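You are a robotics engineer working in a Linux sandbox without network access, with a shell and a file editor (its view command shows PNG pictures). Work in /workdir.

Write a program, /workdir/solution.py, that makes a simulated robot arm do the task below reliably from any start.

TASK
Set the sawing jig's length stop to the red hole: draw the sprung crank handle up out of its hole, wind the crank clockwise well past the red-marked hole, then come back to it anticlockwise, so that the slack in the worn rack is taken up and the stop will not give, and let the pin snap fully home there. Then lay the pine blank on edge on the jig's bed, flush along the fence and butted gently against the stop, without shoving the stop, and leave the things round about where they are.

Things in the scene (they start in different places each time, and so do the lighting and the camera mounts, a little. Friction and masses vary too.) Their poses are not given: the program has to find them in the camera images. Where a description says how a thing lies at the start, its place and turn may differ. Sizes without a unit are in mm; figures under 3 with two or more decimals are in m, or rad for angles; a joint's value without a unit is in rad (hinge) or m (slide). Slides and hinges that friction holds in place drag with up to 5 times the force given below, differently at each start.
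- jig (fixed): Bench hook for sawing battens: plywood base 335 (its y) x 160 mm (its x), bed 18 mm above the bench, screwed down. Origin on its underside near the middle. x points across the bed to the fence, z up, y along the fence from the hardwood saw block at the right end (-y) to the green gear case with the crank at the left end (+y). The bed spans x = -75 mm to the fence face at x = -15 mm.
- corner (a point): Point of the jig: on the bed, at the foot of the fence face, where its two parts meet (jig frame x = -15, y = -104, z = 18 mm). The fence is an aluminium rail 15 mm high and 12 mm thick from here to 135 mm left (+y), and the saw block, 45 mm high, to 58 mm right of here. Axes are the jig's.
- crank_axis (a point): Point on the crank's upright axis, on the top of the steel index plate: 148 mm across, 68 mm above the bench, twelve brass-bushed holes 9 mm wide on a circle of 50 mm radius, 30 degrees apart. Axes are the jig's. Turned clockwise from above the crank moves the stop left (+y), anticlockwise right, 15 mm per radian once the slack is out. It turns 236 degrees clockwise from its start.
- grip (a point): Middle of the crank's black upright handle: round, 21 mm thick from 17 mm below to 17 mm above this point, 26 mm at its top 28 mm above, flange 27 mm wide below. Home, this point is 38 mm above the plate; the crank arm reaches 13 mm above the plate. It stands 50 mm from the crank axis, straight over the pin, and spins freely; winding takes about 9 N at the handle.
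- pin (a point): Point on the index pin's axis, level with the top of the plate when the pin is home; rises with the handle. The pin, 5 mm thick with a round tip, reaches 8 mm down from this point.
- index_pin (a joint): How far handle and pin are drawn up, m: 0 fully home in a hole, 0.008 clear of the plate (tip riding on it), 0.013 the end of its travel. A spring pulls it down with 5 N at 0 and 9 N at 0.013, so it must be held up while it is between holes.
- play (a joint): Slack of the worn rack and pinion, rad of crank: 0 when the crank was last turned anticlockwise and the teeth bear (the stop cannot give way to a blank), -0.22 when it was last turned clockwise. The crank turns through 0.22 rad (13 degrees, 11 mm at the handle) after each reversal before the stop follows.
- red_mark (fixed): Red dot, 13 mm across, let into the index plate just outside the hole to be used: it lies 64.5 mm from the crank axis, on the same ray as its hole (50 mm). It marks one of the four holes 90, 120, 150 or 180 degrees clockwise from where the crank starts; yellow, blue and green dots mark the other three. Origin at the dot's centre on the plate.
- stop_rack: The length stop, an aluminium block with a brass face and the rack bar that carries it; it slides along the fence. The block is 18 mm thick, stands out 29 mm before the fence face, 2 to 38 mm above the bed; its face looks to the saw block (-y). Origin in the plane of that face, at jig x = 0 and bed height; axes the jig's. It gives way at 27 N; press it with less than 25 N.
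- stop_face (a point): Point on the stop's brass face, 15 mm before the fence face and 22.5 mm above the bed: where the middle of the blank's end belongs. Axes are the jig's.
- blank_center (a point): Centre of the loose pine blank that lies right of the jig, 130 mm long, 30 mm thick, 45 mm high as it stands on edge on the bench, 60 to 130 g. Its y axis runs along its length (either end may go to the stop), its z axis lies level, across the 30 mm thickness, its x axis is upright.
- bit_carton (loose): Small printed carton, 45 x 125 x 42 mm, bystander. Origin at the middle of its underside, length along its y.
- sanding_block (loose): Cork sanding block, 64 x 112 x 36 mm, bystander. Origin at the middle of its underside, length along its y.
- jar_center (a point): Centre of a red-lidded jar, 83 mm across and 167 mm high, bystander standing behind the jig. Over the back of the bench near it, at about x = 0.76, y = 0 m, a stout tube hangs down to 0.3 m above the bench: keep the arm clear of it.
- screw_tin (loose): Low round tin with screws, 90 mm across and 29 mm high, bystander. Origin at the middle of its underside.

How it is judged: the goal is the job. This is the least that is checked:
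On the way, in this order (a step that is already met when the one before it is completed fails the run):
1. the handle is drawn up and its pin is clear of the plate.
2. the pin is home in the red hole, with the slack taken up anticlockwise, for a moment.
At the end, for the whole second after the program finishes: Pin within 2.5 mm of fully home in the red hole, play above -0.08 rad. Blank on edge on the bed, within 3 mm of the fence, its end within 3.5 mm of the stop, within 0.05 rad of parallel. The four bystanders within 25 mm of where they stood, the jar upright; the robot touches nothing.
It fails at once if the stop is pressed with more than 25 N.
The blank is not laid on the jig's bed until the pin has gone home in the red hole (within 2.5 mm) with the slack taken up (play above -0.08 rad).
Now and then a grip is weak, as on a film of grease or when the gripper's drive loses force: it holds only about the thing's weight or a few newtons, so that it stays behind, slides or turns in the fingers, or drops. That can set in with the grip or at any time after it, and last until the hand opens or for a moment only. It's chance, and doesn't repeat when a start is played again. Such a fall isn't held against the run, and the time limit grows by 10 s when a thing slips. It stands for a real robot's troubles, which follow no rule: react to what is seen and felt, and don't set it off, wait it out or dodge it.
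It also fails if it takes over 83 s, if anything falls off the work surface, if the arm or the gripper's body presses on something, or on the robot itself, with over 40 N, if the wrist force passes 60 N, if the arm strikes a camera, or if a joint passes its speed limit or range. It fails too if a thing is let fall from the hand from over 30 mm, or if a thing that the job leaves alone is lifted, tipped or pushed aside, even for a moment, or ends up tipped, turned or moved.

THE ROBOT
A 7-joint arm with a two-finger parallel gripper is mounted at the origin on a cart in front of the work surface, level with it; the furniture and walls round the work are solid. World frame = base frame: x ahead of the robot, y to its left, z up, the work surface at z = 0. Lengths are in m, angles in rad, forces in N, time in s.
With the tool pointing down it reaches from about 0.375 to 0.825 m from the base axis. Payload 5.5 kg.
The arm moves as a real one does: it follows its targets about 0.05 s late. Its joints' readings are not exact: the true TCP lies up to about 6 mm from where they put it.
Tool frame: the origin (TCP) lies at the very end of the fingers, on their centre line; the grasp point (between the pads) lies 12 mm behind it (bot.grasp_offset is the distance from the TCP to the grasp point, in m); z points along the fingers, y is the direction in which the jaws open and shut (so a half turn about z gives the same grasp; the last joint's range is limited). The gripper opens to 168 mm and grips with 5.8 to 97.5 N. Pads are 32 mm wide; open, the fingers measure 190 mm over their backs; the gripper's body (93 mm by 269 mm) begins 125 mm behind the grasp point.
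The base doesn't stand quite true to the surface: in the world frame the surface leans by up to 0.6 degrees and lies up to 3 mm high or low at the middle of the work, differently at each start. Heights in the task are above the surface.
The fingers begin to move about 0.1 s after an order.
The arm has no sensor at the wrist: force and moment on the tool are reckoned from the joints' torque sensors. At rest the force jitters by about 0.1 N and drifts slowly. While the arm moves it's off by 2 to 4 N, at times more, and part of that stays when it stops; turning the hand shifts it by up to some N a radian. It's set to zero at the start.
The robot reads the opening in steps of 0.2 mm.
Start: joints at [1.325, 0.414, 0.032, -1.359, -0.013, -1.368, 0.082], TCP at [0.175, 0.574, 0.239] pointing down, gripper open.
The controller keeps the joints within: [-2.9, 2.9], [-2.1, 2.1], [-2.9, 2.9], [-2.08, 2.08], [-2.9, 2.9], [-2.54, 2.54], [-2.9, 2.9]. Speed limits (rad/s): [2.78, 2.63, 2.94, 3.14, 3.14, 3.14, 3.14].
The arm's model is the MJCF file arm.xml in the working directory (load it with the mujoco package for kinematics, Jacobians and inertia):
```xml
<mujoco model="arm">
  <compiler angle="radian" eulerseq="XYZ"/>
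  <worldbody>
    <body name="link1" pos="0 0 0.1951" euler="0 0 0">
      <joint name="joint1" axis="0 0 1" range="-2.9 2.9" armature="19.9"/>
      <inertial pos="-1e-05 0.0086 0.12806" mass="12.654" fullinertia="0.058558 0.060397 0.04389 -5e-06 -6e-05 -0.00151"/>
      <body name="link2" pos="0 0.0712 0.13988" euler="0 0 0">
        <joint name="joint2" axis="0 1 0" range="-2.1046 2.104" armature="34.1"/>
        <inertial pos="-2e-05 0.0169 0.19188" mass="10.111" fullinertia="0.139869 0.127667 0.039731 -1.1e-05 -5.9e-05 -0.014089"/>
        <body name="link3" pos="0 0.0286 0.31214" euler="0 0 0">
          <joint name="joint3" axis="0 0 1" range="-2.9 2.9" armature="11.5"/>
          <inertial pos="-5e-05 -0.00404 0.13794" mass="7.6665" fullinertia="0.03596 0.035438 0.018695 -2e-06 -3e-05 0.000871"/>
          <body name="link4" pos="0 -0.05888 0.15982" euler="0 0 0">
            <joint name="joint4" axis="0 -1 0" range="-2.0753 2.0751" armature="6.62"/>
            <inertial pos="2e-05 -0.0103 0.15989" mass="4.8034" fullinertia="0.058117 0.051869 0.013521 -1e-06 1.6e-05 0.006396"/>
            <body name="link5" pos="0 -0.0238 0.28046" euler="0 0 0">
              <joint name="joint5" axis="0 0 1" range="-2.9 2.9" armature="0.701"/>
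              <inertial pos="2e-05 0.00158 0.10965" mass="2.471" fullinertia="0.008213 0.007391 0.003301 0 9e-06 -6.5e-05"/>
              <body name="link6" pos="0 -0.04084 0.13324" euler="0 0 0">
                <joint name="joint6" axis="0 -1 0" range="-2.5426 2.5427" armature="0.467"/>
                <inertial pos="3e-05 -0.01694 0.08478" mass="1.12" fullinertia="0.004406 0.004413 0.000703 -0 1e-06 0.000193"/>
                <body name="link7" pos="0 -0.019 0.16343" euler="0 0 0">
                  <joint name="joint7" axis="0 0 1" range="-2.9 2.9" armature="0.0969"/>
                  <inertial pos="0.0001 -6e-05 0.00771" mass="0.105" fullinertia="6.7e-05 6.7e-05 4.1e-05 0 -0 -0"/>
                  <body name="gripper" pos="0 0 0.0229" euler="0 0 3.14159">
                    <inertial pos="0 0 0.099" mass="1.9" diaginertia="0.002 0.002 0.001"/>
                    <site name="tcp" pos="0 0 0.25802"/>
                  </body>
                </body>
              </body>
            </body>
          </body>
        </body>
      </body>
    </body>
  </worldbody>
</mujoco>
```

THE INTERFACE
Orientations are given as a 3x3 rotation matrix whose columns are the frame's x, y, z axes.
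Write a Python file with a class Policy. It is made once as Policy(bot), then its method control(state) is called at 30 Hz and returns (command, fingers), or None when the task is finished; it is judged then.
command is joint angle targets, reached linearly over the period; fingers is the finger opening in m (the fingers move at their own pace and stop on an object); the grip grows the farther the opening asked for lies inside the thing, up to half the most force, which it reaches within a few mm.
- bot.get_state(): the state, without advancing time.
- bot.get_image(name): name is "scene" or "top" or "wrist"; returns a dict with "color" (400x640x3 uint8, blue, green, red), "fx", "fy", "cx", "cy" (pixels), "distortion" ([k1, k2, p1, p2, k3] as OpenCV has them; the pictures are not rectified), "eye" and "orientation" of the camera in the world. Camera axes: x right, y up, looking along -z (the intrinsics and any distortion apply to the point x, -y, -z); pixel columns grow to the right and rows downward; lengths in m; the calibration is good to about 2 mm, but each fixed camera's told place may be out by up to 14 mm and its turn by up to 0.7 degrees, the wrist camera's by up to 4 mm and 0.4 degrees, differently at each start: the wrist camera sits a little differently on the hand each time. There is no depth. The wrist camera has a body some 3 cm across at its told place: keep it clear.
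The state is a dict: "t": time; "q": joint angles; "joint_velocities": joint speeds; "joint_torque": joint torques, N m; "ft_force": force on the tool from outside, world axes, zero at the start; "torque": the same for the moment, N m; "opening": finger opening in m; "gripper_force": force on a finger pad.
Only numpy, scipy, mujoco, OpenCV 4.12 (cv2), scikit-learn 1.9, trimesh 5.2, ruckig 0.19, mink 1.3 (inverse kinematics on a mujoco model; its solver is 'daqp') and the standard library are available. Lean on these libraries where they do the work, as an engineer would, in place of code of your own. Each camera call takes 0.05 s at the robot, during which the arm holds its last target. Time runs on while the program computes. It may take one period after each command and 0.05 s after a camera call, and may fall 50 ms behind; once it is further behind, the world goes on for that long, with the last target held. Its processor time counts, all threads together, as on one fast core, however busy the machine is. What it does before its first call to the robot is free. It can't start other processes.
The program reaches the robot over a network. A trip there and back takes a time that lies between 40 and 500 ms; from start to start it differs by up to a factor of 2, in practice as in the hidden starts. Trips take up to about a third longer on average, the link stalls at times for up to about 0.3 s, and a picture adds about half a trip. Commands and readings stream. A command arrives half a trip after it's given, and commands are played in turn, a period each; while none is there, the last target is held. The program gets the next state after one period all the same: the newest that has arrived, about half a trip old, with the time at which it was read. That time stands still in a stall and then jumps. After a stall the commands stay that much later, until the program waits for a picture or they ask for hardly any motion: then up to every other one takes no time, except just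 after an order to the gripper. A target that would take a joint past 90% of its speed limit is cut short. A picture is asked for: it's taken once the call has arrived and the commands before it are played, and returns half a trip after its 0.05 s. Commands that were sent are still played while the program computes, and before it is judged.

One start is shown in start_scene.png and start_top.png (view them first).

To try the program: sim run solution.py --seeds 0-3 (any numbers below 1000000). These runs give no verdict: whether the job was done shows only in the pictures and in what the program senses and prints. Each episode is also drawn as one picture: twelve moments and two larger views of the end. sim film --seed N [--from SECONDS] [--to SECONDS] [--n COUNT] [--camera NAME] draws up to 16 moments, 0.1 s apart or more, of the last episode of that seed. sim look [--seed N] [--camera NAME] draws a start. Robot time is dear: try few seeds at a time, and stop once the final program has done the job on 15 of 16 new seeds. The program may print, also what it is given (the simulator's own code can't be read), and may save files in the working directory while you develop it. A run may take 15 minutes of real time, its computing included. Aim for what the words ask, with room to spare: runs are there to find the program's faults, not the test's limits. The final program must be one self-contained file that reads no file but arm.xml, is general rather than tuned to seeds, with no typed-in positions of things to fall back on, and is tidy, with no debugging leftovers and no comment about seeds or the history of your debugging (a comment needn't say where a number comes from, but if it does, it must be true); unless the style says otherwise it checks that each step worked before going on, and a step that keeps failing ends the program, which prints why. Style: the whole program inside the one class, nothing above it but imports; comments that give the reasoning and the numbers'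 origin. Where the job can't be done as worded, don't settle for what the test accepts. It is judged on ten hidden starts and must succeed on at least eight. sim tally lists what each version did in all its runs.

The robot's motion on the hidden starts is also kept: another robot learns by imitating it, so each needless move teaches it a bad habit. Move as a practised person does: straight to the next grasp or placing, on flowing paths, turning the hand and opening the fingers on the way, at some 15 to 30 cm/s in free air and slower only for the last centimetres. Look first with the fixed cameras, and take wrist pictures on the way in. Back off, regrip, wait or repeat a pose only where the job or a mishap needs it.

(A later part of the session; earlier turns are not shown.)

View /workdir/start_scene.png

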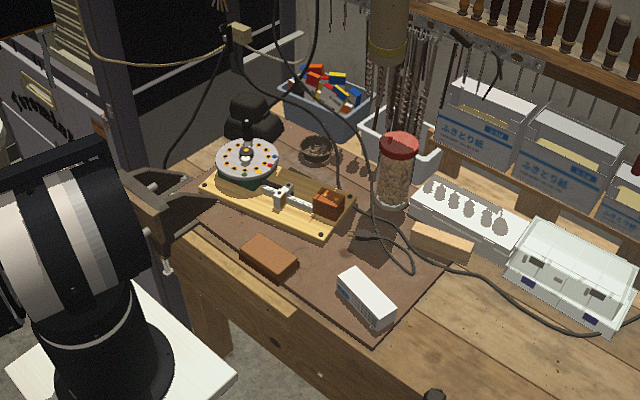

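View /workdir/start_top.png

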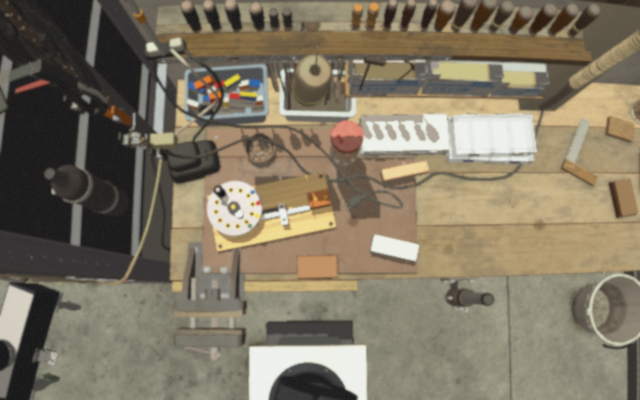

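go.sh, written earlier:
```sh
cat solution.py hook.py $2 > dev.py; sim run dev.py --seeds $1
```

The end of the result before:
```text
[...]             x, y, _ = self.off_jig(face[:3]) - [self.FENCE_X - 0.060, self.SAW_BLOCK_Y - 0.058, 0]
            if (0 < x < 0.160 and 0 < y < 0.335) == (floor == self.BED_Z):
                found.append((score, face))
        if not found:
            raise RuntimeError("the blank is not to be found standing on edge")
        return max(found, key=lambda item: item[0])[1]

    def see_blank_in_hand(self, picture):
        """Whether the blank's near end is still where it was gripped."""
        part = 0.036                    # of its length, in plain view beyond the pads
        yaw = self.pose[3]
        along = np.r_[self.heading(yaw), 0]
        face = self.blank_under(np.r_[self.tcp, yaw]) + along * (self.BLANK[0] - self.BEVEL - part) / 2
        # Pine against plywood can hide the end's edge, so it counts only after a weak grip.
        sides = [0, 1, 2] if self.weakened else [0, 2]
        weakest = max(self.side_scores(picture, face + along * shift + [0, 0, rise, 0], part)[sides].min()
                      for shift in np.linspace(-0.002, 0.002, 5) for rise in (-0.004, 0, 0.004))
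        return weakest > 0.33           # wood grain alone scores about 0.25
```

```bash
cd /workdir && wc -l solution.py && cat solution.py
```

```bash
cd /workdir && cat go.sh hook.py pk.py g.py e.py; cat k.py | head -80; sim tally
```

```text
899 solution.py
import cv2
import mink
import mujoco
import numpy as np
import ruckig
from scipy.ndimage import map_coordinates
from scipy.optimize import least_squares, minimize
from scipy.spatial.transform import Rotation


class Policy:
    """Sets the jig's length stop to the red hole, then lays the blank against it.

    The job is one generator (`job`) that yields a command each period.  The top
    camera says roughly where things are; the wrist camera, calibrated against the
    fingers, says exactly.  A hand pose is (x, y, z, yaw, lean): yaw is the heading
    of the tool's x axis (the camera's side), lean tips the wrist away from that
    heading about the jaw axis, so the pads stay upright.  A jig or blank pose is
    (x, y, z, yaw).  The jig's is that of the crank axis on top of the plate, and
    all points on the jig below are relative to it.
    """

    DT = 1 / 30
    TRIES = 4

    # Jig, from the task's description.
    PLATE_Z = 0.068                     # plate above the bench
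    BED_Z = -0.050
    STOP_TOP_Z = -0.012
    CRANK = 0.050
    HOLE_STEP = np.pi / 6
    GRIP_Z = 0.038
    CAP_Z = 0.066                       # top of the handle when the pin is home
    PIN_CLEAR = 0.008
    PIN_HELD = 0.011                    # between clear and the end of travel at 0.013
    SLACK = 0.22
    PITCH = 0.015                       # the stop's travel per radian
    OVERRUN = 2 * SLACK                 # past the red hole; 180 + 25 degrees is within the 236
    # Jig, measured in wrist pictures.
    FIRST_DOT = -np.pi / 3              # the other three follow clockwise
    FIRST_STOP_Y = -0.1098              # the stop's face at that hole, slack taken up
    FENCE_X = -0.040
    SAW_BLOCK_Y = -0.197
    STOP_SCREWS_X = (-0.056, -0.020)    # on top of the stop, midway through its 18 mm

    BLANK = np.array([0.130, 0.030, 0.045])
    RUN_UP = 0.012                      # from the stop on the way down: room for a blank that has turned in the pads
    BEVEL = 0.001                       # the blank's faces look this much smaller than its size

    # Hand.  The pad's green block and the edge of the view are measured in wrist pictures.
    PAD = (0.0146, 0.0025, 0.002, 0.0463)       # half width, thickness, its ends behind the TCP
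    FINGER_HALF_WIDTH = 0.016
    BODY = np.array([0.0465, 0.1345, 0.137])    # half width, half length, start behind the TCP
    CAMERA = np.array([0.068, 0, -0.238])       # tool frame
    VIEW_EDGE = np.array([0.022, 0, -0.137])    # where the gripper's body cuts the camera's view
    LIGHT_GRIP = 0.00012                # asked inside the blank; the grip grows some 35 N/mm

    # The room's fixtures, located in the fixed cameras' pictures.  A tall cabinet stands
    # left of the bench, its corner near (0.33, 0.41), with a grease gun and a socket
    # box on its side; the tube hangs at (0.76, 0).
    ROUND_CABINET = (0.14, 0.30, 0.24)  # the way in from the start, clear of that corner
    WRIST_MAX_Y = 0.16                  # keeps the wrist housing off the grease gun
    FREE_GAP = (0.78, 0.20)             # between the tube and the socket box
    TUBE_MAX_X = 0.545                  # keeps the gripper's body off the tube in passing

    def __init__(self, bot):
        self.bot = bot
        model = mujoco.MjModel.from_xml_path("arm.xml")
        self.target, self.actual = mink.Configuration(model), mink.Configuration(model)
        # Close to the base, where the elbow runs out of range, the hand tilts a little
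        # rather than miss its place.
        self.reach = mink.FrameTask("tcp", "site", position_cost=1.0, orientation_cost=0.1)
        # Holding joint 3 settles the redundancy and keeps the elbow up.
        self.elbow = mink.PostureTask(model, cost=[0, 0, 0.02, 0, 0, 0, 0])
        self.limits = [mink.ConfigurationLimit(model, min_distance_from_limits=0.02)]
        self.mount = np.zeros(4)
        self.pose = None
        self.steps = self.job()

    def control(self, state):
        self.sense(state)
        try:
            return next(self.steps, None)
        except RuntimeError as why:
            self.say(f"giving up: {why}")
            return None

    def sense(self, state):
        self.state = state
        self.actual.update(state["q"])
        hand = self.actual.get_transform_frame_to_world("tcp", "site")
        self.tcp, self.axes = hand.translation(), hand.rotation().as_matrix()
        self.force = np.asarray(state["ft_force"])

    def say(self, text):
        print(f"{self.state['t']:5.1f} s  {text}")

    # ------------------------------------------------------------------ the job

    def job(self):
        self.target.update(self.state["q"])
        self.elbow.set_target(self.state["q"])
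        self.pose = np.r_[self.tcp, np.arctan2(self.axes[1, 0], self.axes[0, 0]), 0.0]
        self.fingers = self.state["opening"]

        top = self.look("top")
        self.jig, red = self.spot_jig(top)
        blank, jar, rough = self.spot_blank(top), self.spot_jar(top), self.jig.copy()
        self.calibrate(self.look("wrist"))

        yield from self.set_stop(red)
        # The top camera is out by much the same amount all over the bench.
        shift = (self.jig - rough)[:3]
        self.jar = jar + shift
        yield from self.lay_blank(blank + np.r_[shift, 0])
        self.say("done")

    # ---------------------------------------------------------------- the crank

    def set_stop(self, red):
        """Winds past the hole at angle `red` (jig frame) and back into it."""
        above = self.CAP_Z + 0.032
        # Between the axis and the handle, and a little right, the whole plate is in view.
        start = self.FIRST_DOT + 3 * self.HOLE_STEP
        view = self.on_jig(0.025 * self.heading(start) + [0, -0.012, above])
        self.fingers = 0.110
        yield from self.move((np.r_[self.ROUND_CABINET, self.pose[3:]], 0.30, 0.7),
                             (np.r_[view, self.crank_attitude()], 0.30, 0))
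        picture = self.look("wrist")
        self.jig[:3] = self.find_ring(picture, self.jig[:3], 0.05, 0.05)[0]
        # The bench leans and the hand is not quite true, so the handle's top seems a
        # millimetre or so off its hole, the same way all round.  At the start it is home.
        slant = self.see_cap(picture) - self.CRANK * self.heading(start)
        self.slant = slant if np.linalg.norm(slant) < 0.003 else np.zeros(3)
        angle = self.see_crank(picture)

        for _ in range(self.TRIES + 1):
            wound = yield from self.turn_crank(angle, red)
            yield from self.release(0.070)
            legs = [(np.r_[self.pose[:2], self.jig[2] + above, self.pose[3:]], 0.20, 0.3)]
            if wound:
                # On the way to the blank, over the stop, the camera sees crank and stop together.
                over_stop = self.on_jig([self.FENCE_X, self.FIRST_STOP_Y, above])
                legs.append((np.r_[over_stop, self.pose[3:]], 0.25, 0))
            yield from self.move(*legs)
            picture = self.look("wrist")
            angle = self.see_crank(picture)
            off_hole = (angle - red) * self.CRANK
            # Within the hole's 2 mm of clearance nothing holds the sprung pin up.  With
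            # the slack still in, the stop would stand 3.3 mm farther left.
            if wound and abs(off_hole) < 0.0023:
                self.stop_y = self.see_stop(picture)
                off_mark = self.stop_y - self.FIRST_STOP_Y - self.PITCH * (self.FIRST_DOT - red)
                self.say(f"pin {off_hole * 1e3:+.1f} mm from the red hole's centre, "
                         f"stop {off_mark * 1e3:+.1f} mm from its mark")
                if off_mark < 0.0015:
                    return
            self.say("the stop is not set: taking the handle again")
        raise RuntimeError("the crank could not be set to the red hole")

    def crank_attitude(self):
        """Yaw and lean for winding.  The handle spins freely, so the hand keeps them all the way."""
        to_gap = self.FREE_GAP - self.jig[:2]
        # The long gripper body points into the gap; the wrist is 0.444 m up the tool axis,
        # and the handle starts up to 35 mm left of the crank's axis.
        return (np.pi / 2 + np.arctan2(to_gap[1], to_gap[0]),
                max(0.0, self.jig[1] + 0.035 - self.WRIST_MAX_Y) / 0.444)

    def turn_crank(self, angle, red):
        """Takes the handle at `angle` and brings it, still held, over the red hole."""
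        to_hole = angle - self.HOLE_STEP * round(angle / self.HOLE_STEP)
        raised = 0.0 if abs(to_hole) * self.CRANK < 0.003 else self.PIN_CLEAR
        handle = self.on_jig(self.CRANK * self.heading(angle) + self.slant)
        over = handle + [0, 0, self.CAP_Z + 0.018]
        grasp = handle + [0, 0, self.GRIP_Z + raised - self.bot.grasp_offset]
        self.fingers = 0.050
        yield from self.move((np.r_[over, self.crank_attitude()], 0.20, 0.3),
                             (np.r_[grasp, self.crank_attitude()], 0.12, 0))
        if not (yield from self.grip(0.026)):
            self.say("no firm hold of the handle")
            return False

        # From here the hand only has to repeat the handle's circle, wherever in the
        # pads the handle lies.
        self.centre = self.pose[:3] - self.CRANK * self.heading(self.jig[3] + angle)
        self.centre[2] = self.tcp[2] + self.PIN_HELD - raised
        self.height, self.angle = self.centre[2], angle
        if not (yield from self.draw_pin()):
            self.say("the handle did not come up")
            return False
        if angle > red - 0.75 * self.OVERRUN:
            if not (yield from self.wind(red - self.OVERRUN, 0.035, 0.25 * self.OVERRUN)):
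                return False

        # The arm gives under the drag, so the handle stops about 4.5 mm short of the
        # target.  Aim most of that beyond the hole, look, and go on by what is missing.
        # A little short is better than beyond: backing up would let the slack out again.
        aim = red - 0.0006 / self.CRANK
        goal = red + 0.0036 / self.CRANK
        for _ in range(self.TRIES):
            if not (yield from self.wind(goal, 0.030)):
                return False
            missing = aim - self.see_crank(self.look("wrist"), self.PIN_HELD)
            if missing * self.CRANK < 0.0011:
                return True
            if missing > self.OVERRUN / 2:
                break
            goal += missing
        self.say("the handle does not follow the hand")
        return False

    def draw_pin(self):
        """Lifts the handle; true once it is up and its spring is felt."""
        up = np.r_[self.pose[:2], self.height, self.pose[3:]]
        yield from self.move((up, 0.025, 0), until=lambda: self.felt()[2] < -20)
        yield from self.hold(1.5, until=lambda: self.tcp[2] > self.height - 0.0015
                             or self.felt()[2] < -20 or not self.holding())
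        return self.holding() and self.felt()[2] < -3

    def wind(self, goal, speed, spare=None):
        """Carries the handle round to `goal`; false if it is lost or jams.

        With `spare`, the handle itself must come that near to the goal.
        """
        way, rate, pull, stuck = np.sign(goal - self.angle), 0.0, -self.felt()[2], 0.0
        while True:
            spoke = self.tcp - self.centre
            lead = way * self.wrap(self.angle + self.jig[3] - np.arctan2(spoke[1], spoke[0]))
            left = way * (goal - self.angle)
            if spare is not None:
                left = max(left, left + lead - spare - rate / self.CRANK * 0.5)
            if left < 1e-4:
                return True
            felt = self.felt()
            pull += 0.3 * (-felt[2] - pull)
            if not self.holding() or pull < 2.0:
                self.say("the handle slipped")
                return False
            if np.linalg.norm(felt[:2]) > 30 or stuck > 1.5:        # winding takes about 9 N
                self.say("the crank jams")
                return False

            # Running freely the target is some 13 mm ahead of the last reading, which is
            # old.  It never gets more than 20 mm ahead, should the crank be caught.
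            room = max(0.020 - lead * self.CRANK, 0)
            rate = min(speed, rate + 0.2 * self.DT, room / 0.1, np.sqrt(0.4 * left * self.CRANK))
            stuck = stuck + self.DT if room < 0.0003 else 0.0
            self.angle += way * min(rate * self.DT / self.CRANK, left)

            # Yield along the crank arm, beyond the force reading's error of some 3 N.
            outward = self.heading(np.arctan2(spoke[1], spoke[0]))
            radial = felt @ outward
            self.centre += outward * (radial - np.clip(radial, -3, 3)) * 0.0003 * self.DT
            # Joint friction lets the hand wander a few mm in height: steer it back, and
            # give way if it pulls on the end of the pin's travel (the spring is 9 N at most).
            self.height -= np.clip(pull - 13, 0, 10) * 0.0003 * self.DT
            self.centre[2] += (self.height - self.tcp[2]) * 1.0 * self.DT
            place = self.centre + self.CRANK * self.heading(self.jig[3] + self.angle)
            yield self.send(np.r_[place, self.pose[3:]])

    # ---------------------------------------------------------------- the blank

    def lay_blank(self, blank):
        """Looks at the blank and moves it, until the look shows it seated."""
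        news = "standing"
        for tries_left in range(self.TRIES, -1, -1):
            blank = yield from self.find_blank(blank, news)
            if self.is_seated(blank):
                return
            if tries_left:
                blank, news = yield from self.shift_blank(blank)
        raise RuntimeError("the blank could not be laid against the stop")

    def is_seated(self, blank):
        if not self.on_bed(blank):
            return False
        x, y, _ = self.off_jig(blank[:3])
        off_fence = self.FENCE_X - x - self.BLANK[1] / 2
        off_stop = self.stop_y - y - self.BLANK[0] / 2
        askew = blank[3] - self.jig[3] - np.pi / 2
        self.say(f"blank {off_fence * 1e3:+.1f} mm from the fence, {off_stop * 1e3:+.1f} mm "
                 f"from the stop, {askew:+.3f} rad askew")
        # The pictures are good to about 1 mm.
        return abs(off_fence) < 0.002 and abs(off_stop) < 0.0022 and abs(askew) < 0.025

    def on_bed(self, blank):
        x, y, z = self.off_jig(blank[:3])
        return (self.FENCE_X - 0.060 < x < self.FENCE_X and self.SAW_BLOCK_Y - 0.058 < y < self.stop_y
                and abs(z - self.BED_Z - self.BLANK[2]) < 0.009)

    def find_blank(self, blank, news):
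        """Measures the blank, thought to be at `blank`, from where the hand will go down to it."""
        found = None
        if news != "fallen":
            yield from self.go_to_view(blank, 0.075, 0.025)
            found = self.see_blank(self.look("wrist"), blank, news == "butted")
        if found is None:
            self.fingers = 0.150
< truncated lines 300-658 >
...           options=dict(initial_simplex=simplex, xatol=0.03, fatol=1.0, maxfev=250))
        return first + best.x * steps

    # ------------------------------------------------------------ seeing the jig

    def find_ring(self, picture, centre, half_x, half_y):
        """Centre of the twelve holes, and their angle up to a multiple of 30 degrees."""
        step = 0.002
        points, log = self.plan(picture, centre, half_x + self.CRANK, half_y + self.CRANK, step)
        # Hole and brass bush are both dark in blue; round the ring that is a twelfth harmonic.
        spots = np.clip(self.blur(log[..., 0], 4) - self.blur(log[..., 0], 1.5), -0.15, 0.15)
        x, y = np.mgrid[-30:31, -30:31] * step
        ring = np.exp(-0.5 * ((np.hypot(x, y) - self.CRANK) / 0.003) ** 2 + 12j * np.arctan2(y, x))
        match = cv2.filter2D(spots, -1, ring.real) + 1j * cv2.filter2D(spots, -1, ring.imag)
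        edge = round(self.CRANK / step)
        match, points = match[edge:-edge, edge:-edge], points[edge:-edge, edge:-edge]
        best = self.peak(np.abs(match))
        return points[best], np.angle(match[best]) / 12

    def spot_jig(self, top):
        """Rough pose of the jig, and the red hole's angle on it."""
        # The whole part of the bench that the arm reaches.
        centre, phase = self.find_ring(top, np.array([0.55, 0.0, self.PLATE_Z]), 0.2, 0.35)
        rays = phase - self.HOLE_STEP * np.arange(12)
        dots = centre + 0.0645 * self.heading(rays)
        tint = np.array([self.plan(top, dot, 0.002, 0.002, 0.002)[1].mean((0, 1)) for dot in dots])
        tint -= tint.mean(axis=1, keepdims=True)
        tint -= np.median(tint, axis=0)
        # The four dots are the most colourful run of four, and tell which way the jig faces.
        colourful = np.minimum(np.linalg.norm(tint, axis=1), 0.3)
        first = sum(np.roll(colourful, -k) for k in range(4)).argmax()
        redness = np.roll(tint[:, 2] - tint[:, 1], -first)[:4]
        if redness.max() < 0.25:
            raise RuntimeError("no index plate with a red dot in the top picture")
        return (np.r_[centre, self.wrap(rays[first] - self.FIRST_DOT)],
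                self.FIRST_DOT - self.HOLE_STEP * redness.argmax())

    def find_disc(self, picture, place, radii, reach):
        """A dark disc in a light ring within `reach` of `place`: its centre and match (-1 to 1)."""
        step, (inner, outer) = 0.0005, radii
        size = round(outer / step)
        radius = np.hypot(*np.mgrid[-size:size + 1, -size:size + 1]) * step
        core = 1 / (1 + np.exp((radius - inner) / 0.0003))
        ring = (1 - core) / (1 + np.exp((radius - outer) / 0.0003))
        template = (ring / ring.sum() - core / core.sum()).astype(np.float32)
        points, log = self.plan(picture, place, reach + outer, reach + outer, step)
        patch = log[..., 2].copy()
        for _ in range(2):
            match = cv2.matchTemplate(patch, template, cv2.TM_CCOEFF_NORMED)
            i, j = np.add(self.peak(match[1:-1, 1:-1]), 1)
            # A shadow across the disc would pull the match aside: flatten both shades.
            window = patch[i:i + len(core), j:j + len(core)]
            dark, light = np.percentile(window[core > 0.9], 70), np.percentile(window[ring > 0.7], 30)
            if light > dark + 0.2:
                patch = np.clip(patch, dark, light)
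        vertex = lambda a, b, c: np.clip(0.5 * (a - c) / min(a - 2 * b + c, -1e-6), -1, 1)
        fine = [vertex(*match[i - 1:i + 2, j]), vertex(*match[i, j - 1:j + 2]), 0]
        return points[i + size, j + size] + step * np.array(fine), match[i, j]

    def see_jig(self, picture):
        """Refits the jig's pose to the holes in a wrist picture; true if enough are seen."""
        holes = self.CRANK * self.heading(self.HOLE_STEP * np.arange(12))
        found = [self.find_disc(picture, hole, (0.0044, 0.0065), 0.005) for hole in self.on_jig(holes)]
        seen = np.array([match > 0.8 for _, match in found])
        if seen.sum() < 4:
            return False
        pixels = self.project(picture, np.array([place for place, _ in found])[seen])
        # The last pose counts as a weak measurement, for when only a short arc is in view.
        fit = least_squares(lambda jig: np.r_[(self.project(picture, self.on_jig(holes[seen], jig)) - pixels).ravel(),
                                              (jig - self.jig) * [0, 0, 50, 10]],
                            self.jig, loss="soft_l1", f_scale=0.3, x_scale=[1, 1, 1, 20])
        self.jig = fit.x
        return True

    def see_crank(self, picture, lifted=0.0):
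        """The crank's angle on the jig."""
        x, y, _ = self.see_cap(picture, lifted) - self.slant
        return self.wrap(np.arctan2(y, x) + np.pi / 2) - np.pi / 2

    def see_cap(self, picture, lifted=0.0):
        """The place on the plate under the white cap on the black handle."""
        if not self.see_jig(picture) and not lifted:
            raise RuntimeError("the wrist camera does not see the index plate")
        # The crank's travel, with a little to spare: from its start 236 degrees clockwise.
        angles = self.FIRST_DOT + np.radians(np.arange(100, -150, -2.0))
        caps = self.on_jig(self.CRANK * self.heading(angles) + [0, 0, self.CAP_Z + lifted])
        around = self.heading(np.arange(12) * np.pi / 6)
        level = lambda radius: self.sample(picture, caps[:, None] + radius * around).mean(2)
        contrast = level(0.002).mean(1) - np.sort(level(0.009), axis=1)[:, -3]
        negative = dict(picture, log=-picture["log"])
        cap, match = self.find_disc(negative, caps[contrast.argmax()], (0.005, 0.009), 0.004)
        if match < 0.6:
            raise RuntimeError("the wrist camera does not see the handle")
        return self.off_jig(cap) * [1, 1, 0]

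    def see_stop(self, picture):
        """Where the stop's face is along the fence, from the two dark screws on top of it."""
        ys = np.arange(self.SAW_BLOCK_Y + 0.060, -0.060, 0.001)
        around = self.heading(np.arange(12) * np.pi / 6)
        tracks = [self.on_jig([[x, y, self.STOP_TOP_Z] for y in ys]) for x in self.STOP_SCREWS_X]
        level = lambda track, radius: self.sample(picture, track[:, None] + radius * around).mean(2)
        contrast = sum(np.sort(level(track, 0.0065), axis=1)[:, 2] - level(track, 0.002).mean(1) for track in tracks)
        found = [self.find_disc(picture, track[contrast.argmax()], (0.004, 0.0065), 0.003) for track in tracks]
        screws = [self.off_jig(place)[1] for place, match in found if match > 0.6]
        if not screws:
            raise RuntimeError("the wrist camera does not see the stop")
        return np.mean(screws) - 0.009

    # ---------------------------------------------------------- seeing the blank

    def spot_jar(self, top):
        """Rough centre of the jar's red lid, behind the jig."""
        step = 0.003
        points, log = self.plan(top, np.r_[self.jig[0] + 0.15, self.jig[1] - 0.2, 0.167], 0.15, 0.25, step)
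        # Orange wood has as much green over blue as red over green; the lid has not.
        red = np.clip(log[..., 2] - 2 * log[..., 1] + log[..., 0], 0, 0.3)
        return points[self.peak(self.blur(red, 0.025 / step))]

    def spot_blank(self, top):
        """Rough pose of the blank's top face: a light, yellowish strip right of the jig."""
        step, best = 0.002, (0.0, None)
        points, log = self.plan(top, np.r_[self.jig[0] - 0.02, self.jig[1] - 0.38, self.BLANK[2]], 0.22, 0.24, step)
        pine = log[..., 1] - log[..., 0] + 0.25 * log.mean(2)
        yellow = (log[..., 1] + log[..., 2]) / 2 - log[..., 0] > 0.15
        allowed = self.off_jig(points)[..., 1] < self.SAW_BLOCK_Y - 0.058 - 0.03
        size = pine.shape[::-1]
        for turn in np.arange(-45, 46, 3.0):
            warp = cv2.getRotationMatrix2D((size[0] / 2, size[1] / 2), turn, 1)
            turned = cv2.warpAffine(pine, warp, size, borderMode=cv2.BORDER_REPLICATE)
            side, end = cv2.blur(turned, (21, 3)), cv2.blur(turned, (3, 11))
            at = lambda image, i, j: np.roll(image, (-i, -j), (0, 1))
            steps = [at(side, 5 * s, j) - at(side, 10 * s, j) for s in (-1, 1) for j in (-21, 0, 21)]
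            steps += [at(end, 0, 30 * s) - at(end, 0, 35 * s) for s in (-1, 1)]
            score = np.clip(steps, -0.2, 0.15).mean(0)
            score = cv2.warpAffine(score, warp, size, flags=cv2.WARP_INVERSE_MAP) * yellow * allowed
            if score.max() > best[0]:
                best = score.max(), np.r_[points[self.peak(score)], np.radians(90 - turn)]
        if best[0] < 0.08:
            raise RuntimeError("no blank in the top picture")
        return best[1]

    @staticmethod
    def edge_worth(steps):
        """From 0 to 1 for a step in log colour; the root keeps one strong edge from outweighing the rest."""
        strength = np.linalg.norm(steps, axis=-1)
        return np.sqrt(strength / (strength + 0.5))

    def side_scores(self, picture, face, length, near_rise=0.0):
        """How well the sides of the blank's top face (long, near end, long, far end) lie on edges."""
        axes = self.heading(face[3] + np.array([0, np.pi / 2])) * [[length], [self.BLANK[1] - self.BEVEL]]
        corners = face[:3] + np.array([[-1, -1], [1, -1], [1, 1], [-1, 1]]) @ axes / 2
        corners[1:3, 2] += near_rise
        steps = self.edge_steps(picture["smooth"], self.project(picture, corners), 24)
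        # Short stretches are judged one by one, as shadows cross the edges.
        return self.edge_worth(steps.reshape(4, 6, 4, 3).mean(2)).mean(1)

    def scan_faces(self, picture, guess, reach, turns, step, trust=0.0):
        """Best score and pose for the blank's top face within `reach` of `guess`.

        `trust` is added to the score of poses within about 2 mm of the guess.
        """
        half_length, half_width = (round((size - self.BEVEL) / 2 / step) for size in self.BLANK[:2])
        a, b = half_length + 2, half_width + 2
        n = round(reach / step)
        i, j = np.mgrid[-a - n:a + n + 1, -b - n:b + n + 1] * step
        stretch, best = round(0.015 / step), (0.0, guess)
        for yaw in guess[3] + turns:
            points = guess[:3] + i[..., None] * self.heading(yaw) + j[..., None] * self.heading(yaw + np.pi / 2)
            log = self.sample(picture, points)
            side = self.edge_worth(cv2.blur(np.roll(log, 1, 1) - np.roll(log, -1, 1), (1, stretch)))
            side = cv2.blur(side, (1, 2 * half_length - stretch))
            end = self.edge_worth(cv2.blur(np.roll(log, 1, 0) - np.roll(log, -1, 0), (2 * half_width - 3, 1)))
            end = cv2.dilate(end, np.ones((3, 1)))
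            sides = np.array([np.roll(side, half_width, 1), np.roll(side, -half_width, 1),
                              np.roll(end, half_length, 0), np.roll(end, -half_length, 0)])
            # Pine is yellow rather than grey or orange.
            yellow, red = log[..., 1] - log[..., 0], log[..., 2] - log[..., 1]
            pine = cv2.blur(np.float32((yellow > 0.1) & (red < 0.33)), (2 * half_width - 3, 2 * half_length - 3))
            score = (0.7 * np.tensordot([0.3, 0.3, 0.2, 0.2], sides, 1) + 0.3 * sides.min(0)) * pine
            off_guess = i ** 2 + j ** 2 + ((yaw - guess[3]) * self.BLANK[0] / 2) ** 2
            score += trust * np.exp(-(off_guess / 0.0025 ** 2) ** 2)
            score, points = score[a:-a, b:-b], points[a:-a, b:-b]
            if score.max() > best[0]:
                best = score.max(), np.r_[points[self.peak(score)], yaw]
        return best

    def see_blank(self, picture, guess, butted=False, least=0.45):
        """The pose of the blank's top face, if it stands within 25 mm of `guess`."""
        on_bed = self.on_bed(guess)
        if on_bed:
            self.see_jig(picture)
            guess = np.r_[guess[:2], self.jig[2] + self.BED_Z + self.BLANK[2], guess[3]]
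        # The edge of the gripper's shadow lies square across the blank and can outshine an
        # end; contact that was felt outweighs that, but not a plain lack of edges.
        score, first = self.scan_faces(picture, guess, 0.025, np.radians(np.arange(-7, 8)), 0.001,
                                       0.1 if butted else 0.0)
        if score < least:
            return None
        # The bench may lean, so there the face's height is taken from its size, within reason.
        doubt = 0.001 if on_bed else 0.005
        ray = (first[:3] - picture["eye"]) / (first[2] - picture["eye"][2])
        face = lambda x: first + np.r_[np.r_[x[:2], 0] + x[2] * ray, x[3]]

        def fit(near_rise):
            sides = lambda x: self.side_scores(picture, face(x), self.BLANK[0] - self.BEVEL, near_rise)
            best = self.descend(lambda x: 0.01 * (x[2] / doubt) ** 2 - sides(x) @ [0.3, 0.2, 0.3, 0.2],
                                np.zeros(4), [0.0007, 0.0007, doubt / 2, 0.01])
            return face(best), sides(best)[[0, 2]].mean()

        level, support = fit(0.0)
        if on_bed:
            # Lodged on top of the stop it seems nearly in place, but widens towards that end.
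            lodged, better = fit(self.STOP_TOP_Z - self.BED_Z)
            if better > support + 0.03:
                return lodged + [0, 0, (self.STOP_TOP_Z - self.BED_Z) / 2, 0]
        return level

    def search_blank(self, picture, guess):
        """Where a fallen blank has come to stand, on the bench or on the jig."""
        turns = np.radians(np.arange(-36, 37, 3))
        found = []
        for floor in (-self.PLATE_Z, self.BED_Z):
            level = np.r_[guess[:2], self.jig[2] + floor + self.BLANK[2], guess[3]]
            score, face = self.scan_faces(picture, level, 0.08, turns, 0.0016)
            # The size in the picture hardly tells the two heights apart, but the place does.
            x, y, _ = self.off_jig(face[:3]) - [self.FENCE_X - 0.060, self.SAW_BLOCK_Y - 0.058, 0]
            if (0 < x < 0.160 and 0 < y < 0.335) == (floor == self.BED_Z):
                found.append((score, face))
        if not found:
            raise RuntimeError("the blank is not to be found standing on edge")
        return max(found, key=lambda item: item[0])[1]

    def see_blank_in_hand(self, picture):
        """Whether the blank's near end is still where it was gripped."""
        part = 0.036                    # of its length, in plain view beyond the pads
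        yaw = self.pose[3]
        along = np.r_[self.heading(yaw), 0]
        face = self.blank_under(np.r_[self.tcp, yaw]) + along * (self.BLANK[0] - self.BEVEL - part) / 2
        # Pine against plywood can hide the end's edge, so it counts only after a weak grip.
        sides = [0, 1, 2] if self.weakened else [0, 2]
        weakest = max(self.side_scores(picture, face + along * shift + [0, 0, rise, 0], part)[sides].min()
                      for shift in np.linspace(-0.002, 0.002, 5) for rise in (-0.004, 0, 0.004))
        return weakest > 0.33           # wood grain alone scores about 0.25
```

```text
cat solution.py hook.py $2 > dev.py; sim run dev.py --seeds $1

import pickle, time
_P=Policy
class Policy(_P):
    def __init__(s,bot):
        s.f=open('data/log_%d.pkl'%time.time_ns(),'wb'); super().__init__(bot)
    def look(s,name):
        p=super().look(name); st=s.state
        raw=s.remount(p,-s.mount) if name=='wrist' else p
        keep={k:getattr(s,k) for k in('slant','jig','mount','stop_y','along','depth','jar') if hasattr(s,k)}
        import copy
        pickle.dump(dict({k:v for k,v in raw.items() if k not in('log','smooth')},name=name,st=st,pose=s.pose.copy(),keep=copy.deepcopy(keep)),s.f); return p
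    def control(s,st):
        r=super().control(st); g=s.steps; names=[]
        while g is not None and g.gi_frame is not None: names.append(g.gi_code.co_name); g=g.gi_yieldfrom
        pickle.dump(dict(st,pose=s.pose.copy(),fingers=s.fingers,tcp=s.tcp.copy(),tag='/'.join(n[:5] for n in names[-2:])),s.f); s.f.flush()
        return r
from pl import *
np.set_printoptions(precision=1,floatmode='fixed')
for f in sorted(glob.glob('data/log*'))[-int(sys.argv[1]):]:
    log,pics=load(f); print(f[-12:],log[-1]['t']); 
    import itertools
    for tag,g in itertools.groupby(log,key=lambda l:l['tag']):
        g=list(g); F=np.array([l['ft_force'] for l in g]); n=np.linalg.norm(F,axis=1)
        if n.max()>float(sys.argv[2]): print('   ',tag,'%.1f-%.1f'%(g[0]['t'],g[-1]['t']),F[n.argmax()],'at %.2f'%g[n.argmax()]['t'])
from pl import *
for f in sorted(glob.glob('data/log*'))[-int(sys.argv[1]):]:
    log,pics=load(f); print(f[-12:],'end',log[-1]['t'])
    last=None;s=''
    for l in log:
        if l['fingers']<.03 and l['gripper_force']>0 or (last and last[0]>0 and l['fingers']<.03):
            k=(l['gripper_force'],l['opening'])
            if last is None or abs(k[0]-last[0])>2 or abs(k[1]-last[1])>.0005: s+='[%.2f %s F%.0f o%.1f] '%(l['t'],l['tag'],k[0],k[1]*1e3); last=k
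        else: last=None
    print('   ',s)
    J=pics[min(3,len(pics)-1)]['keep']['jig']; W=[l for l in log if l['tag'].endswith('wind')]
    if not W: continue
    a=np.array([np.arctan2(*(l['tcp'][:2]-J[:2])[::-1]) for l in W]); F=np.array([l['ft_force'] for l in W])
    ft=-F[:,0]*np.sin(a)+F[:,1]*np.cos(a); fr=F[:,0]*np.cos(a)+F[:,1]*np.sin(a)
    print('    tan',ft[::12].round(),'\n    rad',fr[::12].round(),'\n    z  ',F[::12,2].round(),'\n    h  ',np.array([l['tcp'][2]*1e3 for l in W[::12]]).round(1))
from t1 import *
def strips(fs,which):
  o=[]
  for f in fs:
    log,pics=load(f)
    if len(pics)<6: continue
    for w in which:
        im=pics[w]; P,look=mk(); P.say=lambda t:0; P.__dict__.update(im['keep']); p=look(im); P.see_jig(p)
        if not hasattr(P,'stop_y'): continue
        z=-.005
        if w==-2: z=P.tcp[2]+P.depth-P.jig[2]
        Y,X=np.meshgrid(P.stop_y+np.arange(.03,-.135,-.00025),np.arange(-.085,-.01,.00025),indexing='ij')
        uv=P.project(p,P.on_jig(np.stack([X,Y,X*0+z],-1))).astype(np.float32); I=cv2.remap(im['color'],uv,None,cv2.INTER_CUBIC)
        if w==-1:
          for x in(60,180): 
            for y in range(120,660,60): cv2.line(I,(x,y),(x,y+8),(0,0,255),1)
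          for x in (40,115,190): cv2.line(I,(x,120),(x+10,120),(0,0,255),1)
        o.append(I)
  return o
if __name__=='__main__':
  n=int(sys.argv[1]); o=strips(sorted(glob.glob('data/log*'))[-n:],eval(sys.argv[2]) if len(sys.argv)>2 else [-1])
  while len(o)>6 and len(o)%6: o.append(o[0]*0)
  cv2.imwrite('pics/m.png',np.vstack([np.hstack(o[i:i+6]) for i in range(0,len(o),6)]))
# kinematic dry run of whole paths with perfect perception
from c import *
rng=np.random.default_rng(0)
class B: grasp_offset=.0115
class K(Policy):
    def say(s,t): pass
    def look(s,n): return None
    def calibrate(s,p): pass
    def spot_jig(s,t): return s.J+np.r_[s.err,0,0],s.red
    def spot_blank(s,t): return s.b+np.r_[s.err,0,0]
    def spot_jar(s,t): return s.j+np.r_[s.err,0]
    def find_ring(s,*a): return s.J[:3],0
    def see_crank(s,p,l=0):
        s.n+=1; return np.pi/6 if s.n==1 else s.red
    def see_stop(s,p): return -.11+.015*(-np.pi/3-s.red)
    def see_jig(s,p): return True
    def see_blank(s,p,g,b): return g
    def see_blank_in_hand(s,p): return True
    def felt(s): return np.array([0,0,-8.])
worst={}
for it in range(int(__import__('sys').argv[1])):
    P=K(B()); yaw=rng.uniform(-.27,.22); o=np.array([rng.choice([.495,.555]),rng.choice([-.01,.05,.115]),0])
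    P.J=np.r_[o+[.025*np.cos(yaw)-.093*np.sin(yaw),.025*np.sin(yaw)+.093*np.cos(yaw),.068],yaw]; P.red=-np.pi/3-np.pi/6*rng.integers(4); P.n=0; P.err=rng.uniform(-.015,.015,2)
    P.b=np.array([rng.choice([.39,.45,.56,.63]),rng.uniform(-.28,-.19),.045,np.pi/2+rng.uniform(-.58,.58)]); P.j=np.array([rng.uniform(.65,.69),rng.uniform(-.11,-.03),.167])
    if np.linalg.norm(P.b[:2]+.065*P.heading(P.b[3])[:2]-P.j[:2])<.075: continue
    ob=dict(OB,jar=cyl(*P.j[:2],.0415,.017,.167),handle=cyl(*(P.J[:2]+.05*P.heading(yaw+P.red)[:2]),.013,.07,.134))
    q=np.array([1.325, 0.414, 0.032, -1.359, -0.013, -1.368, 0.082]); f=.168; qs=[]; t=0
    while 1:
        w=getattr(P,'width',0) if f<.03 else 0
        r=P.control(dict(t=t,q=q,opening=(.026 if f<.02 else .03) if f<.03 else f,gripper_force=48 if f<.03 else 0,ft_force=np.zeros(3)))
        if r is None: break
        q,f=r; qs.append(q); t+=1/30
        if len(qs)%3==0 and t>.8:
            c=clear(P.pose,ob); c['ik']=-np.linalg.norm(fk(q)[0]-P.pose[:3]); c['q4']=2.08-abs(q[3]); c['q7']=2.9-abs(q[6]); c['q6']=abs(q[5])
            if not hasattr(P,'jar') or P.pose[1]>P.J[1]-.14: c.pop('handle')
            c['v']=2.4-abs(qs[-1]-qs[-2]).max()*30
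            for k,v in c.items():
                if v<worst.get(k,(9,))[0]: worst[k]=(round(v,4),round(t,1),P.pose.copy(),P.J,P.b,P.j)
for k,v in worst.items(): print(k,*v)
print(t)
version 1, probe0.py: 2 runs, on seeds 0-1; peak wrist force 0 N, highest fall 0 mm, largest shift of a thing to be left alone 0 mm
version 2, probe1.py: 3 runs, on seeds 0,15,25; peak wrist force 19 N, highest fall 0 mm, largest shift of a thing to be left alone 0 mm
version 3, probe2.py: 1 runs, on seeds 15; peak wrist force 32 N, highest fall 0 mm, largest shift of a thing to be left alone 0 mm
version 4, dev.py: 1 runs, on seeds 15; peak wrist force 16 N, highest fall 0 mm, largest shift of a thing to be left alone 0 mm
version 5, dev.py: 4 runs, on seeds 15,20,25,38; peak wrist force 43 N, highest fall 1 mm, largest shift of a thing to be left alone 0 mm
version 6, dev.py: 4 runs, on seeds 12,19,25,31; peak wrist force 51 N, highest fall 0 mm, largest shift of a thing to be left alone 0 mm
version 7, dev.py: 4 runs, on seeds 25,100-102; peak wrist force 27 N, highest fall 0 mm, largest shift of a thing to be left alone 0 mm
version 8, dev.py: 4 runs, on seeds 103-106; peak wrist force 71 N, highest fall 49 mm, largest shift of a thing to be left alone 0 mm
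version 9, dev.py: 5 runs, on seeds 104-108; peak wrist force 61 N, highest fall 52 mm, largest shift of a thing to be left alone 26 mm
The program as it stands hasn't run.
```

```bash
cd /workdir && sed -n 292,662p solution.py
```

```text
        """Measures the blank, thought to be at `blank`, from where the hand will go down to it."""
        found = None
        if news != "fallen":
            yield from self.go_to_view(blank, 0.075, 0.025)
            found = self.see_blank(self.look("wrist"), blank, news == "butted")
        if found is None:
            self.fingers = 0.150
            yield from self.go_to_view(np.r_[blank[:2], self.jig[2] - 0.020, blank[3]], 0.130, 0.060)
            blank = self.search_blank(self.look("wrist"), blank)
            self.fingers = 0.070
            yield from self.go_to_view(blank, 0.075, 0.025)
            # A blank on its side, or a patch of the bed, scores up to 0.5.
            found = self.see_blank(self.look("wrist"), blank, least=0.54)
        if found is None:
            raise RuntimeError("the blank is not to be found standing on edge")
        return found

    def go_to_view(self, blank, rise, spare):
        """Goes `rise` above the blank, where the camera sees `spare` past its far end."""
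        lean = self.grasp_pose(blank)[4]
        axes = self.frame([0, 0, 0, 0, lean])
        camera, sight = axes @ self.CAMERA, axes @ (self.VIEW_EDGE - self.CAMERA)
        last_seen = camera[0] - sight[0] / sight[2] * (camera[2] + rise)
        along = -last_seen - self.BLANK[0] / 2 - spare
        view = np.r_[blank[:3] + along * self.heading(blank[3]) + [0, 0, rise], blank[3], lean]
        legs = []
        if self.pose[2] < self.jig[2] + 0.010:      # down among things: out the way the fingers point
            legs.append((self.backed_off(self.pose, 0.045), 0.20, 0.35))
        yield from self.move(*legs, *self.detour(self.pose, view), (view, 0.30, 0))

    def backed_off(self, pose, distance):
        return pose - np.r_[distance * self.frame(pose)[:, 2], 0, 0]

    def detour(self, start, end):
        """A leg that bows the path round the front of the jar and the tube, if it needs one."""
        y = self.jar[1]
        if (start[1] - y) * (end[1] - y) >= 0:
            return []
        via = start + (end - start) * (y - start[1]) / (end[1] - start[1])
        limit = min(self.jar[0] - 0.115, self.TUBE_MAX_X)
        return [(np.r_[limit, via[1:]], 0.28, 0.55)] if via[0] > limit + 0.005 else []

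    def grasp_pose(self, blank):
        """Hand pose on the blank (pose of its top face) that also suits the jig.

        The grasp is at the middle and upright if it can be.  But the rear finger must
        come down left of the saw block, and the gripper's body must clear the jar's
        lid both here and at the jig.
        """
        seated = np.r_[self.on_jig([self.FENCE_X - self.BLANK[1] / 2, self.stop_y - self.BLANK[0] / 2,
                                    self.BED_Z + self.BLANK[2]]), self.jig[3] + np.pi / 2]
        middle = self.off_jig(seated[:3])[1] - self.RUN_UP
        if self.on_bed(blank):
            middle = min(middle, self.off_jig(blank[:3])[1])
        options = []
        for lean in np.arange(0, 0.61, 0.05):
            # The pad's low corner goes 19 mm down the blank: 11 mm above the fence.
            depth = 0.019 - self.FINGER_HALF_WIDTH * np.sin(lean)
            behind = self.FINGER_HALF_WIDTH / np.cos(lean) + depth * np.tan(lean)
            least = min(self.SAW_BLOCK_Y + 0.005 + behind - middle, 0.040)
            for along in (max(least, 0), max(least, -0.020)):
                take, put = (np.r_[face[:3] + along * self.heading(face[3]) - [0, 0, depth], face[3], lean]
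                             for face in (blank, seated))
                # At the jig the body passes over the lid, and heights are known better than places.
                lack = max(0.020 - self.jar_clearance(take), 0.010 - self.jar_clearance(put), 0)
                options.append((lack + 0.002 * lean + 0.02 * abs(along), take))
        return min(options, key=lambda option: option[0])[1]

    def jar_clearance(self, pose):
        rim = self.jar + 0.0415 * self.heading(np.arange(0, 2 * np.pi, 0.2))
        local = (rim - pose[:3]) @ self.frame(pose)
        outside = np.c_[np.abs(local[:, :2]) - self.BODY[:2], local[:, 2] + self.BODY[2]]
        return (np.linalg.norm(np.maximum(outside, 0), axis=1) + np.minimum(outside.max(1), 0)).min()

    def shift_blank(self, blank):
        """One try at seating the blank.

        Returns where it should be now, and "butted" if it was felt to meet the stop,
        "fallen" if it was lost on the way, or else "standing".
        """
        grasp = self.grasp_pose(blank)
        self.fingers = 0.050
        yield from self.move((self.backed_off(grasp, 0.045), 0.20, 0.3), (grasp, 0.12, 0))
        if not (yield from self.grip(self.BLANK[1])):
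            self.say("no firm hold of the blank")
            yield from self.release(0.060)
            return blank, "standing"
        # Where the TCP lies from the middle of the blank's top face.
        self.along = (self.tcp - blank[:3]) @ self.heading(blank[3])
        self.depth = blank[2] - self.tcp[2]
        if self.on_bed(blank) and self.off_jig(blank[:3])[1] + self.BLANK[0] / 2 < self.stop_y + 0.003:
            return (yield from self.seat_blank())       # nothing is in the way: just slide it

        # The blank travels 15 mm above the saw block.
        hover = self.seated_pose(0.004, self.RUN_UP, 0.060)
        up = np.r_[grasp[:2], hover[2], grasp[3:]]
        self.last_held, self.weakened = grasp, False
        # A grip that fails over the place the blank came from is best renewed there.
        fails_early = lambda: not self.holding() and np.linalg.norm(self.pose[:2] - grasp[:2]) < 0.05
        stopped = yield from self.move((up, 0.20, 0.35), *self.detour(up, hover), (hover, 0.25, 0),
                                       until=lambda: self.lost() or fails_early())
        picture = None if stopped else self.look("wrist")
        if self.lost():
            self.say("the blank has slipped out")
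            if self.last_held[2] - grasp[2] < 0.025:
                return blank, "standing"
            return self.blank_under(self.last_held), "fallen"
        if stopped:
            self.say("the grip has weakened: putting the blank back")
            yield from self.set_down(grasp)
            return blank, "standing"

        # Measured with the hand turned as it will be, the camera's errors cancel best.
        self.see_jig(picture)
        if self.see_blank_in_hand(picture):
            return (yield from self.seat_blank())
        self.say("the blank has shifted in the fingers: putting it on the front of the bed")
        aside = self.seated_pose(0.031, 0.010)          # clear of the stop and the saw block
        yield from self.set_down(aside)
        return self.blank_under(aside), "standing"

    def lost(self):
        """Whether the fingers have closed on nothing; notes where and how they last held the blank."""
        self.weakened |= self.state["gripper_force"] < 44
        if self.state["opening"] < self.BLANK[1] - 0.003:
            return True
        self.last_held = np.r_[self.tcp, np.arctan2(self.axes[1, 0], self.axes[0, 0])]
        return False

    def blank_under(self, pose):
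        return np.r_[pose[:3] - self.along * self.heading(pose[3]) + [0, 0, self.depth], pose[3]]

    def seated_pose(self, off_fence=0.0, off_stop=0.0, off_bed=0.0):
        length, thickness, height = self.BLANK
        place = [self.FENCE_X - thickness / 2 - off_fence,
                 self.stop_y - length / 2 + self.along - off_stop,
                 self.BED_Z + height - self.depth + off_bed]
        return np.r_[self.on_jig(place), self.jig[3] + np.pi / 2, self.pose[4]]

    def lower(self, floor, *legs):
        """Runs `legs` down to the height `floor`, easing the grip above the stop's top.

        In the light grip the blank slides in the pads at 10 to 15 N, well before the
        stop's 25 N, and lets the bed turn it level.
        """
        for command, _ in self.move(*legs):
            if self.pose[2] - floor < 0.050:
                self.fingers = self.BLANK[1] - self.LIGHT_GRIP
            yield command, self.fingers

    def set_down(self, place):
        """Puts down a blank that may hang low or askew in the fingers."""
        over = np.r_[place[:2], self.pose[2], place[3:]]
        yield from self.lower(place[2], (over, 0.15, 0.2), (place + [0, 0, 0.015, 0, 0], 0.06, 0.1),
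                              (place - [0, 0, 0.002, 0, 0], 0.02, 0))
        yield from self.release(0.050)

    def seat_blank(self):
        """Down beside fence and stop, along to the stop, then up to the fence and onto the bed."""
        seated = self.seated_pose()
        yield from self.lower(seated[2], (self.seated_pose(0.004, self.RUN_UP, 0.003), 0.12, 0.15),
                              (self.seated_pose(0.002, 0.002, 0.002), 0.025, 0.05))
        along, down = self.heading(seated[3]), np.array([0, 0, -1.0])
        butted = yield from self.press(along, 0.0065)
        # Towards the fence the pads push squarely and nothing can slide, so only just touch.
        to_fence = 0.0025 * self.heading(self.jig[3]) + 0.002 * down
        yield from self.move((self.pose + np.r_[to_fence, 0, 0], 0.010, 0))
        yield from self.press(down, 0.006)
        yield from self.release(0.050)
        return self.blank_under(seated), "butted" if butted else "standing"

    def press(self, way, most):
        """Creeps along `way`; true if it is resisted by more than the force reading's error."""
        before = self.force
        resisted = lambda: (before - self.force) @ way > 4.5
        return (yield from self.move((self.pose + np.r_[way * most, 0, 0], 0.008, 0), until=resisted)) \
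            or (yield from self.hold(0.3, until=resisted))

    # ------------------------------------------------------------------- motion

    def grip(self, width):
        """Closes on a thing `width` thick; true if it is held with the full force."""
        self.fingers = width - 0.008
        self.idle = self.force
        for _ in range(round(1.5 / self.DT)):
            if self.state["gripper_force"] > 30:
                break
            if self.state["gripper_force"] == 0:
                self.idle = self.force      # the reading's offset in this pose
            yield self.send(self.pose)
        self.width = width
        return self.holding()

    def holding(self):
        # The pads sink in by up to 2 mm under the full grip of 49 N.
        return self.state["gripper_force"] > 20 and abs(self.state["opening"] - self.width + 0.001) < 0.0025

    def felt(self):
        return self.force - self.idle

    def release(self, opening):
        self.fingers = opening
        yield from self.hold(1.5, until=lambda: self.state["opening"] > self.width + 0.004)

    def hold(self, seconds, until):
        for _ in range(round(seconds / self.DT)):
            if until():
                return True
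            yield self.send(self.pose)
        return until()

    def move(self, *legs, until=lambda: False):
        """Runs legs of (pose, speed, overlap); true if `until` cut them short.

        Each leg is a straight, jerk-limited move.  The next one starts `overlap`
        seconds before it ends and is added to it, which rounds the corner.
        """
        start, corner, begin, end, parts = self.pose.copy(), self.pose, 0.0, 0.0, []
        for goal, speed, overlap in legs:
            step = goal - corner
            # A radian of turn counts as 0.25 m of travel.
            length = max(np.linalg.norm(step[:3]), 0.25 * np.abs(step[3:]).max(), 1e-5)
            wish, profile = ruckig.InputParameter(1), ruckig.Trajectory(1)
            wish.target_position, wish.max_velocity = [length], [speed]
            wish.max_acceleration, wish.max_jerk = [0.8], [4.0]
            ruckig.Ruckig(1).calculate(wish, profile)
            parts.append((begin, profile, step / length))
            end = max(end, begin + profile.duration)
            begin += max(profile.duration - overlap, 0)
            corner = goal
        t, pace, cut, speed = 0.0, 1.0, False, 0.0
        while t < end:
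            cut = cut or until()
            if cut:
                pace -= 1.5 * self.DT / max(speed, 1e-6)        # brake along the path at 1.5 m/s^2
                if pace <= 0:
                    break
            t += pace * self.DT
            pose = start + sum(way * profile.at_time(np.clip(t - t0, 0, profile.duration))[0][0]
                               for t0, profile, way in parts)
            if not cut:
                speed = np.linalg.norm(pose[:3] - self.pose[:3]) / self.DT
            yield self.send(pose)
        return cut

    def send(self, pose):
        self.pose = np.array(pose)
        self.reach.set_target(mink.SE3.from_rotation_and_translation(
            mink.SO3.from_matrix(self.frame(pose)), self.pose[:3]))
        for _ in range(2):
            change = mink.solve_ik(self.target, [self.reach, self.elbow], 1.0, "daqp", 1e-8, limits=self.limits)
            self.target.integrate_inplace(change, 1.0)
        return self.target.q.copy(), self.fingers

    # ----------------------------------------------------------------- geometry

    @staticmethod
    def frame(pose):
        return Rotation.from_euler("ZYX", [pose[3], -pose[4], np.pi]).as_matrix()

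    @staticmethod
    def heading(angle):
        return np.stack([np.cos(angle), np.sin(angle), np.zeros_like(angle)], axis=-1)

    @staticmethod
    def wrap(angle):
        return (angle + np.pi) % (2 * np.pi) - np.pi

    def on_jig(self, points, jig=None):
        jig = self.jig if jig is None else jig
        return jig[:3] + np.asarray(points) @ Rotation.from_euler("z", jig[3]).as_matrix().T

    def off_jig(self, points):
        return (points - self.jig[:3]) @ Rotation.from_euler("z", self.jig[3]).as_matrix()

    # ------------------------------------------------------------------ cameras

    def look(self, name):
        picture = dict(self.bot.get_image(name))
        self.sense(self.bot.get_state())
        # In logarithms a shadow changes neither contrasts nor colour differences.
        log = np.log(picture["color"].astype(np.float32) + 8)
        if name == "wrist":
            picture = self.remount(picture, self.mount)
            # Cut off the gripper's body, whose edge could pass for the blank's end.
            log = log[:round(self.project(picture, self.tcp + self.axes @ self.VIEW_EDGE)[1]) - 3]
        return dict(picture, log=log, smooth=cv2.split(self.blur(log, 0.7)))

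    def remount(self, picture, mount):
        """The wrist camera shifted (mm) and turned about the tool axis (0.01 rad) on the hand."""
        turn = Rotation.from_rotvec(self.axes[:, 2] * mount[3] * 0.01).as_matrix()
        return dict(picture, eye=picture["eye"] + self.axes @ mount[:3] * 1e-3,
                    orientation=turn @ picture["orientation"])

    @staticmethod
    def project(picture, points):
        local = (points - picture["eye"]) @ picture["orientation"]
        x, y = local[..., 0] / -local[..., 2], local[..., 1] / local[..., 2]
        k1, k2, p1, p2, k3 = picture["distortion"]
        r2 = x * x + y * y
        radial = 1 + r2 * (k1 + r2 * (k2 + r2 * k3))
        u = x * radial + 2 * p1 * x * y + p2 * (r2 + 2 * x * x)
        v = y * radial + 2 * p2 * x * y + p1 * (r2 + 2 * y * y)
        return np.stack([picture["fx"] * u + picture["cx"], picture["fy"] * v + picture["cy"]], axis=-1)

    def sample(self, picture, points):
        """Log colours (blue, green, red) at a 2-D array of world points."""
        pixels = self.project(picture, points).astype(np.float32)
        return cv2.remap(picture["log"], pixels, None, cv2.INTER_LINEAR, borderMode=cv2.BORDER_REPLICATE)

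    def plan(self, picture, centre, half_x, half_y, step):
        """A level patch of the world as seen from straight above: its points and log colours."""
        nx, ny = round(half_x / step), round(half_y / step)
        points = centre + step * np.moveaxis(np.mgrid[-nx:nx + 1, -ny:ny + 1, :1], 0, -1)[:, :, 0]
        return points, self.sample(picture, points)

    @staticmethod
    def blur(image, sigma):
        return cv2.GaussianBlur(image, (0, 0), sigma)

    @staticmethod
    def peak(score):
        return np.unravel_index(score.argmax(), score.shape)

    def edge_steps(self, image, outline, count):
        """Inside minus outside, a pixel to each side, at `count` places on each side of a convex outline."""
        sides = np.roll(outline, -1, axis=0) - outline
        normals = sides[:, ::-1] * [1, -1] / np.linalg.norm(sides, axis=1, keepdims=True)
        normals *= np.sign(np.sum((outline - outline.mean(0)) * normals, axis=1, keepdims=True))
        places = outline[:, None] + sides[:, None] * np.linspace(0.08, 0.92, count)[:, None]
        pairs = np.stack([places - normals[:, None], places + normals[:, None]])
        values = np.stack([map_coordinates(channel, (pairs[..., 1], pairs[..., 0]), order=1, mode="nearest")
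                           for channel in image], axis=-1)
        return values[0] - values[1]

    def calibrate(self, picture):
        """Finds how the wrist camera really sits, from the outlines of the two green pads."""
        blue, green, red = picture["smooth"]
        # Green against the mean of the other two stands warm or cold light; the second term leaves out wood.
        pad_colour = np.clip(np.minimum(green - (red + blue) / 2 - 0.03, green - red + 0.04), 0, 0.06)
        pad_colour = self.blur(pad_colour, 0.8)
        half, thick, tip, root = self.PAD
        face = self.state["opening"] / 2
        pad = np.array([[-half, face, -tip], [half, face, -tip], [half, face + thick, -tip],
                        [half, face + thick, -root], [-half, face + thick, -root], [-half, face, -root]])
        pads = self.tcp + np.stack([pad, pad * [1, -1, 1]]) @ self.axes.T
        weights = np.array([6, 1, 5, 6, 0, 4]) / 22      # about the sides' lengths in view

        def misfit(mount):
            outlines = self.project(self.remount(picture, mount), pads)
            return -sum(self.edge_steps([pad_colour], outline, 14).mean((1, 2)) @ weights for outline in outlines)

        shifts = np.arange(-7, 8, 2.0)
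        first = min((np.array([x, y, 0, 0]) for x in shifts for y in shifts), key=misfit)
        mount = self.descend(misfit, first, [1, 1, 2, 0.3])
        if misfit(mount) < -0.02:       # a clear outline scores about -0.08
            self.mount = mount
        else:
            self.say("the pads do not show: taking the wrist camera's place as told")

    @staticmethod
    def descend(misfit, first, steps):
        steps = np.asarray(steps, float)
        simplex = np.vstack([np.zeros(len(steps)), np.eye(len(steps))])
        best = minimize(lambda x: misfit(first + x * steps), simplex[0], method="Nelder-Mead",
                        options=dict(initial_simplex=simplex, xatol=0.03, fatol=1.0, maxfev=250))
        return first + best.x * steps

    # ------------------------------------------------------------ seeing the jig

    def find_ring(self, picture, centre, half_x, half_y):
```

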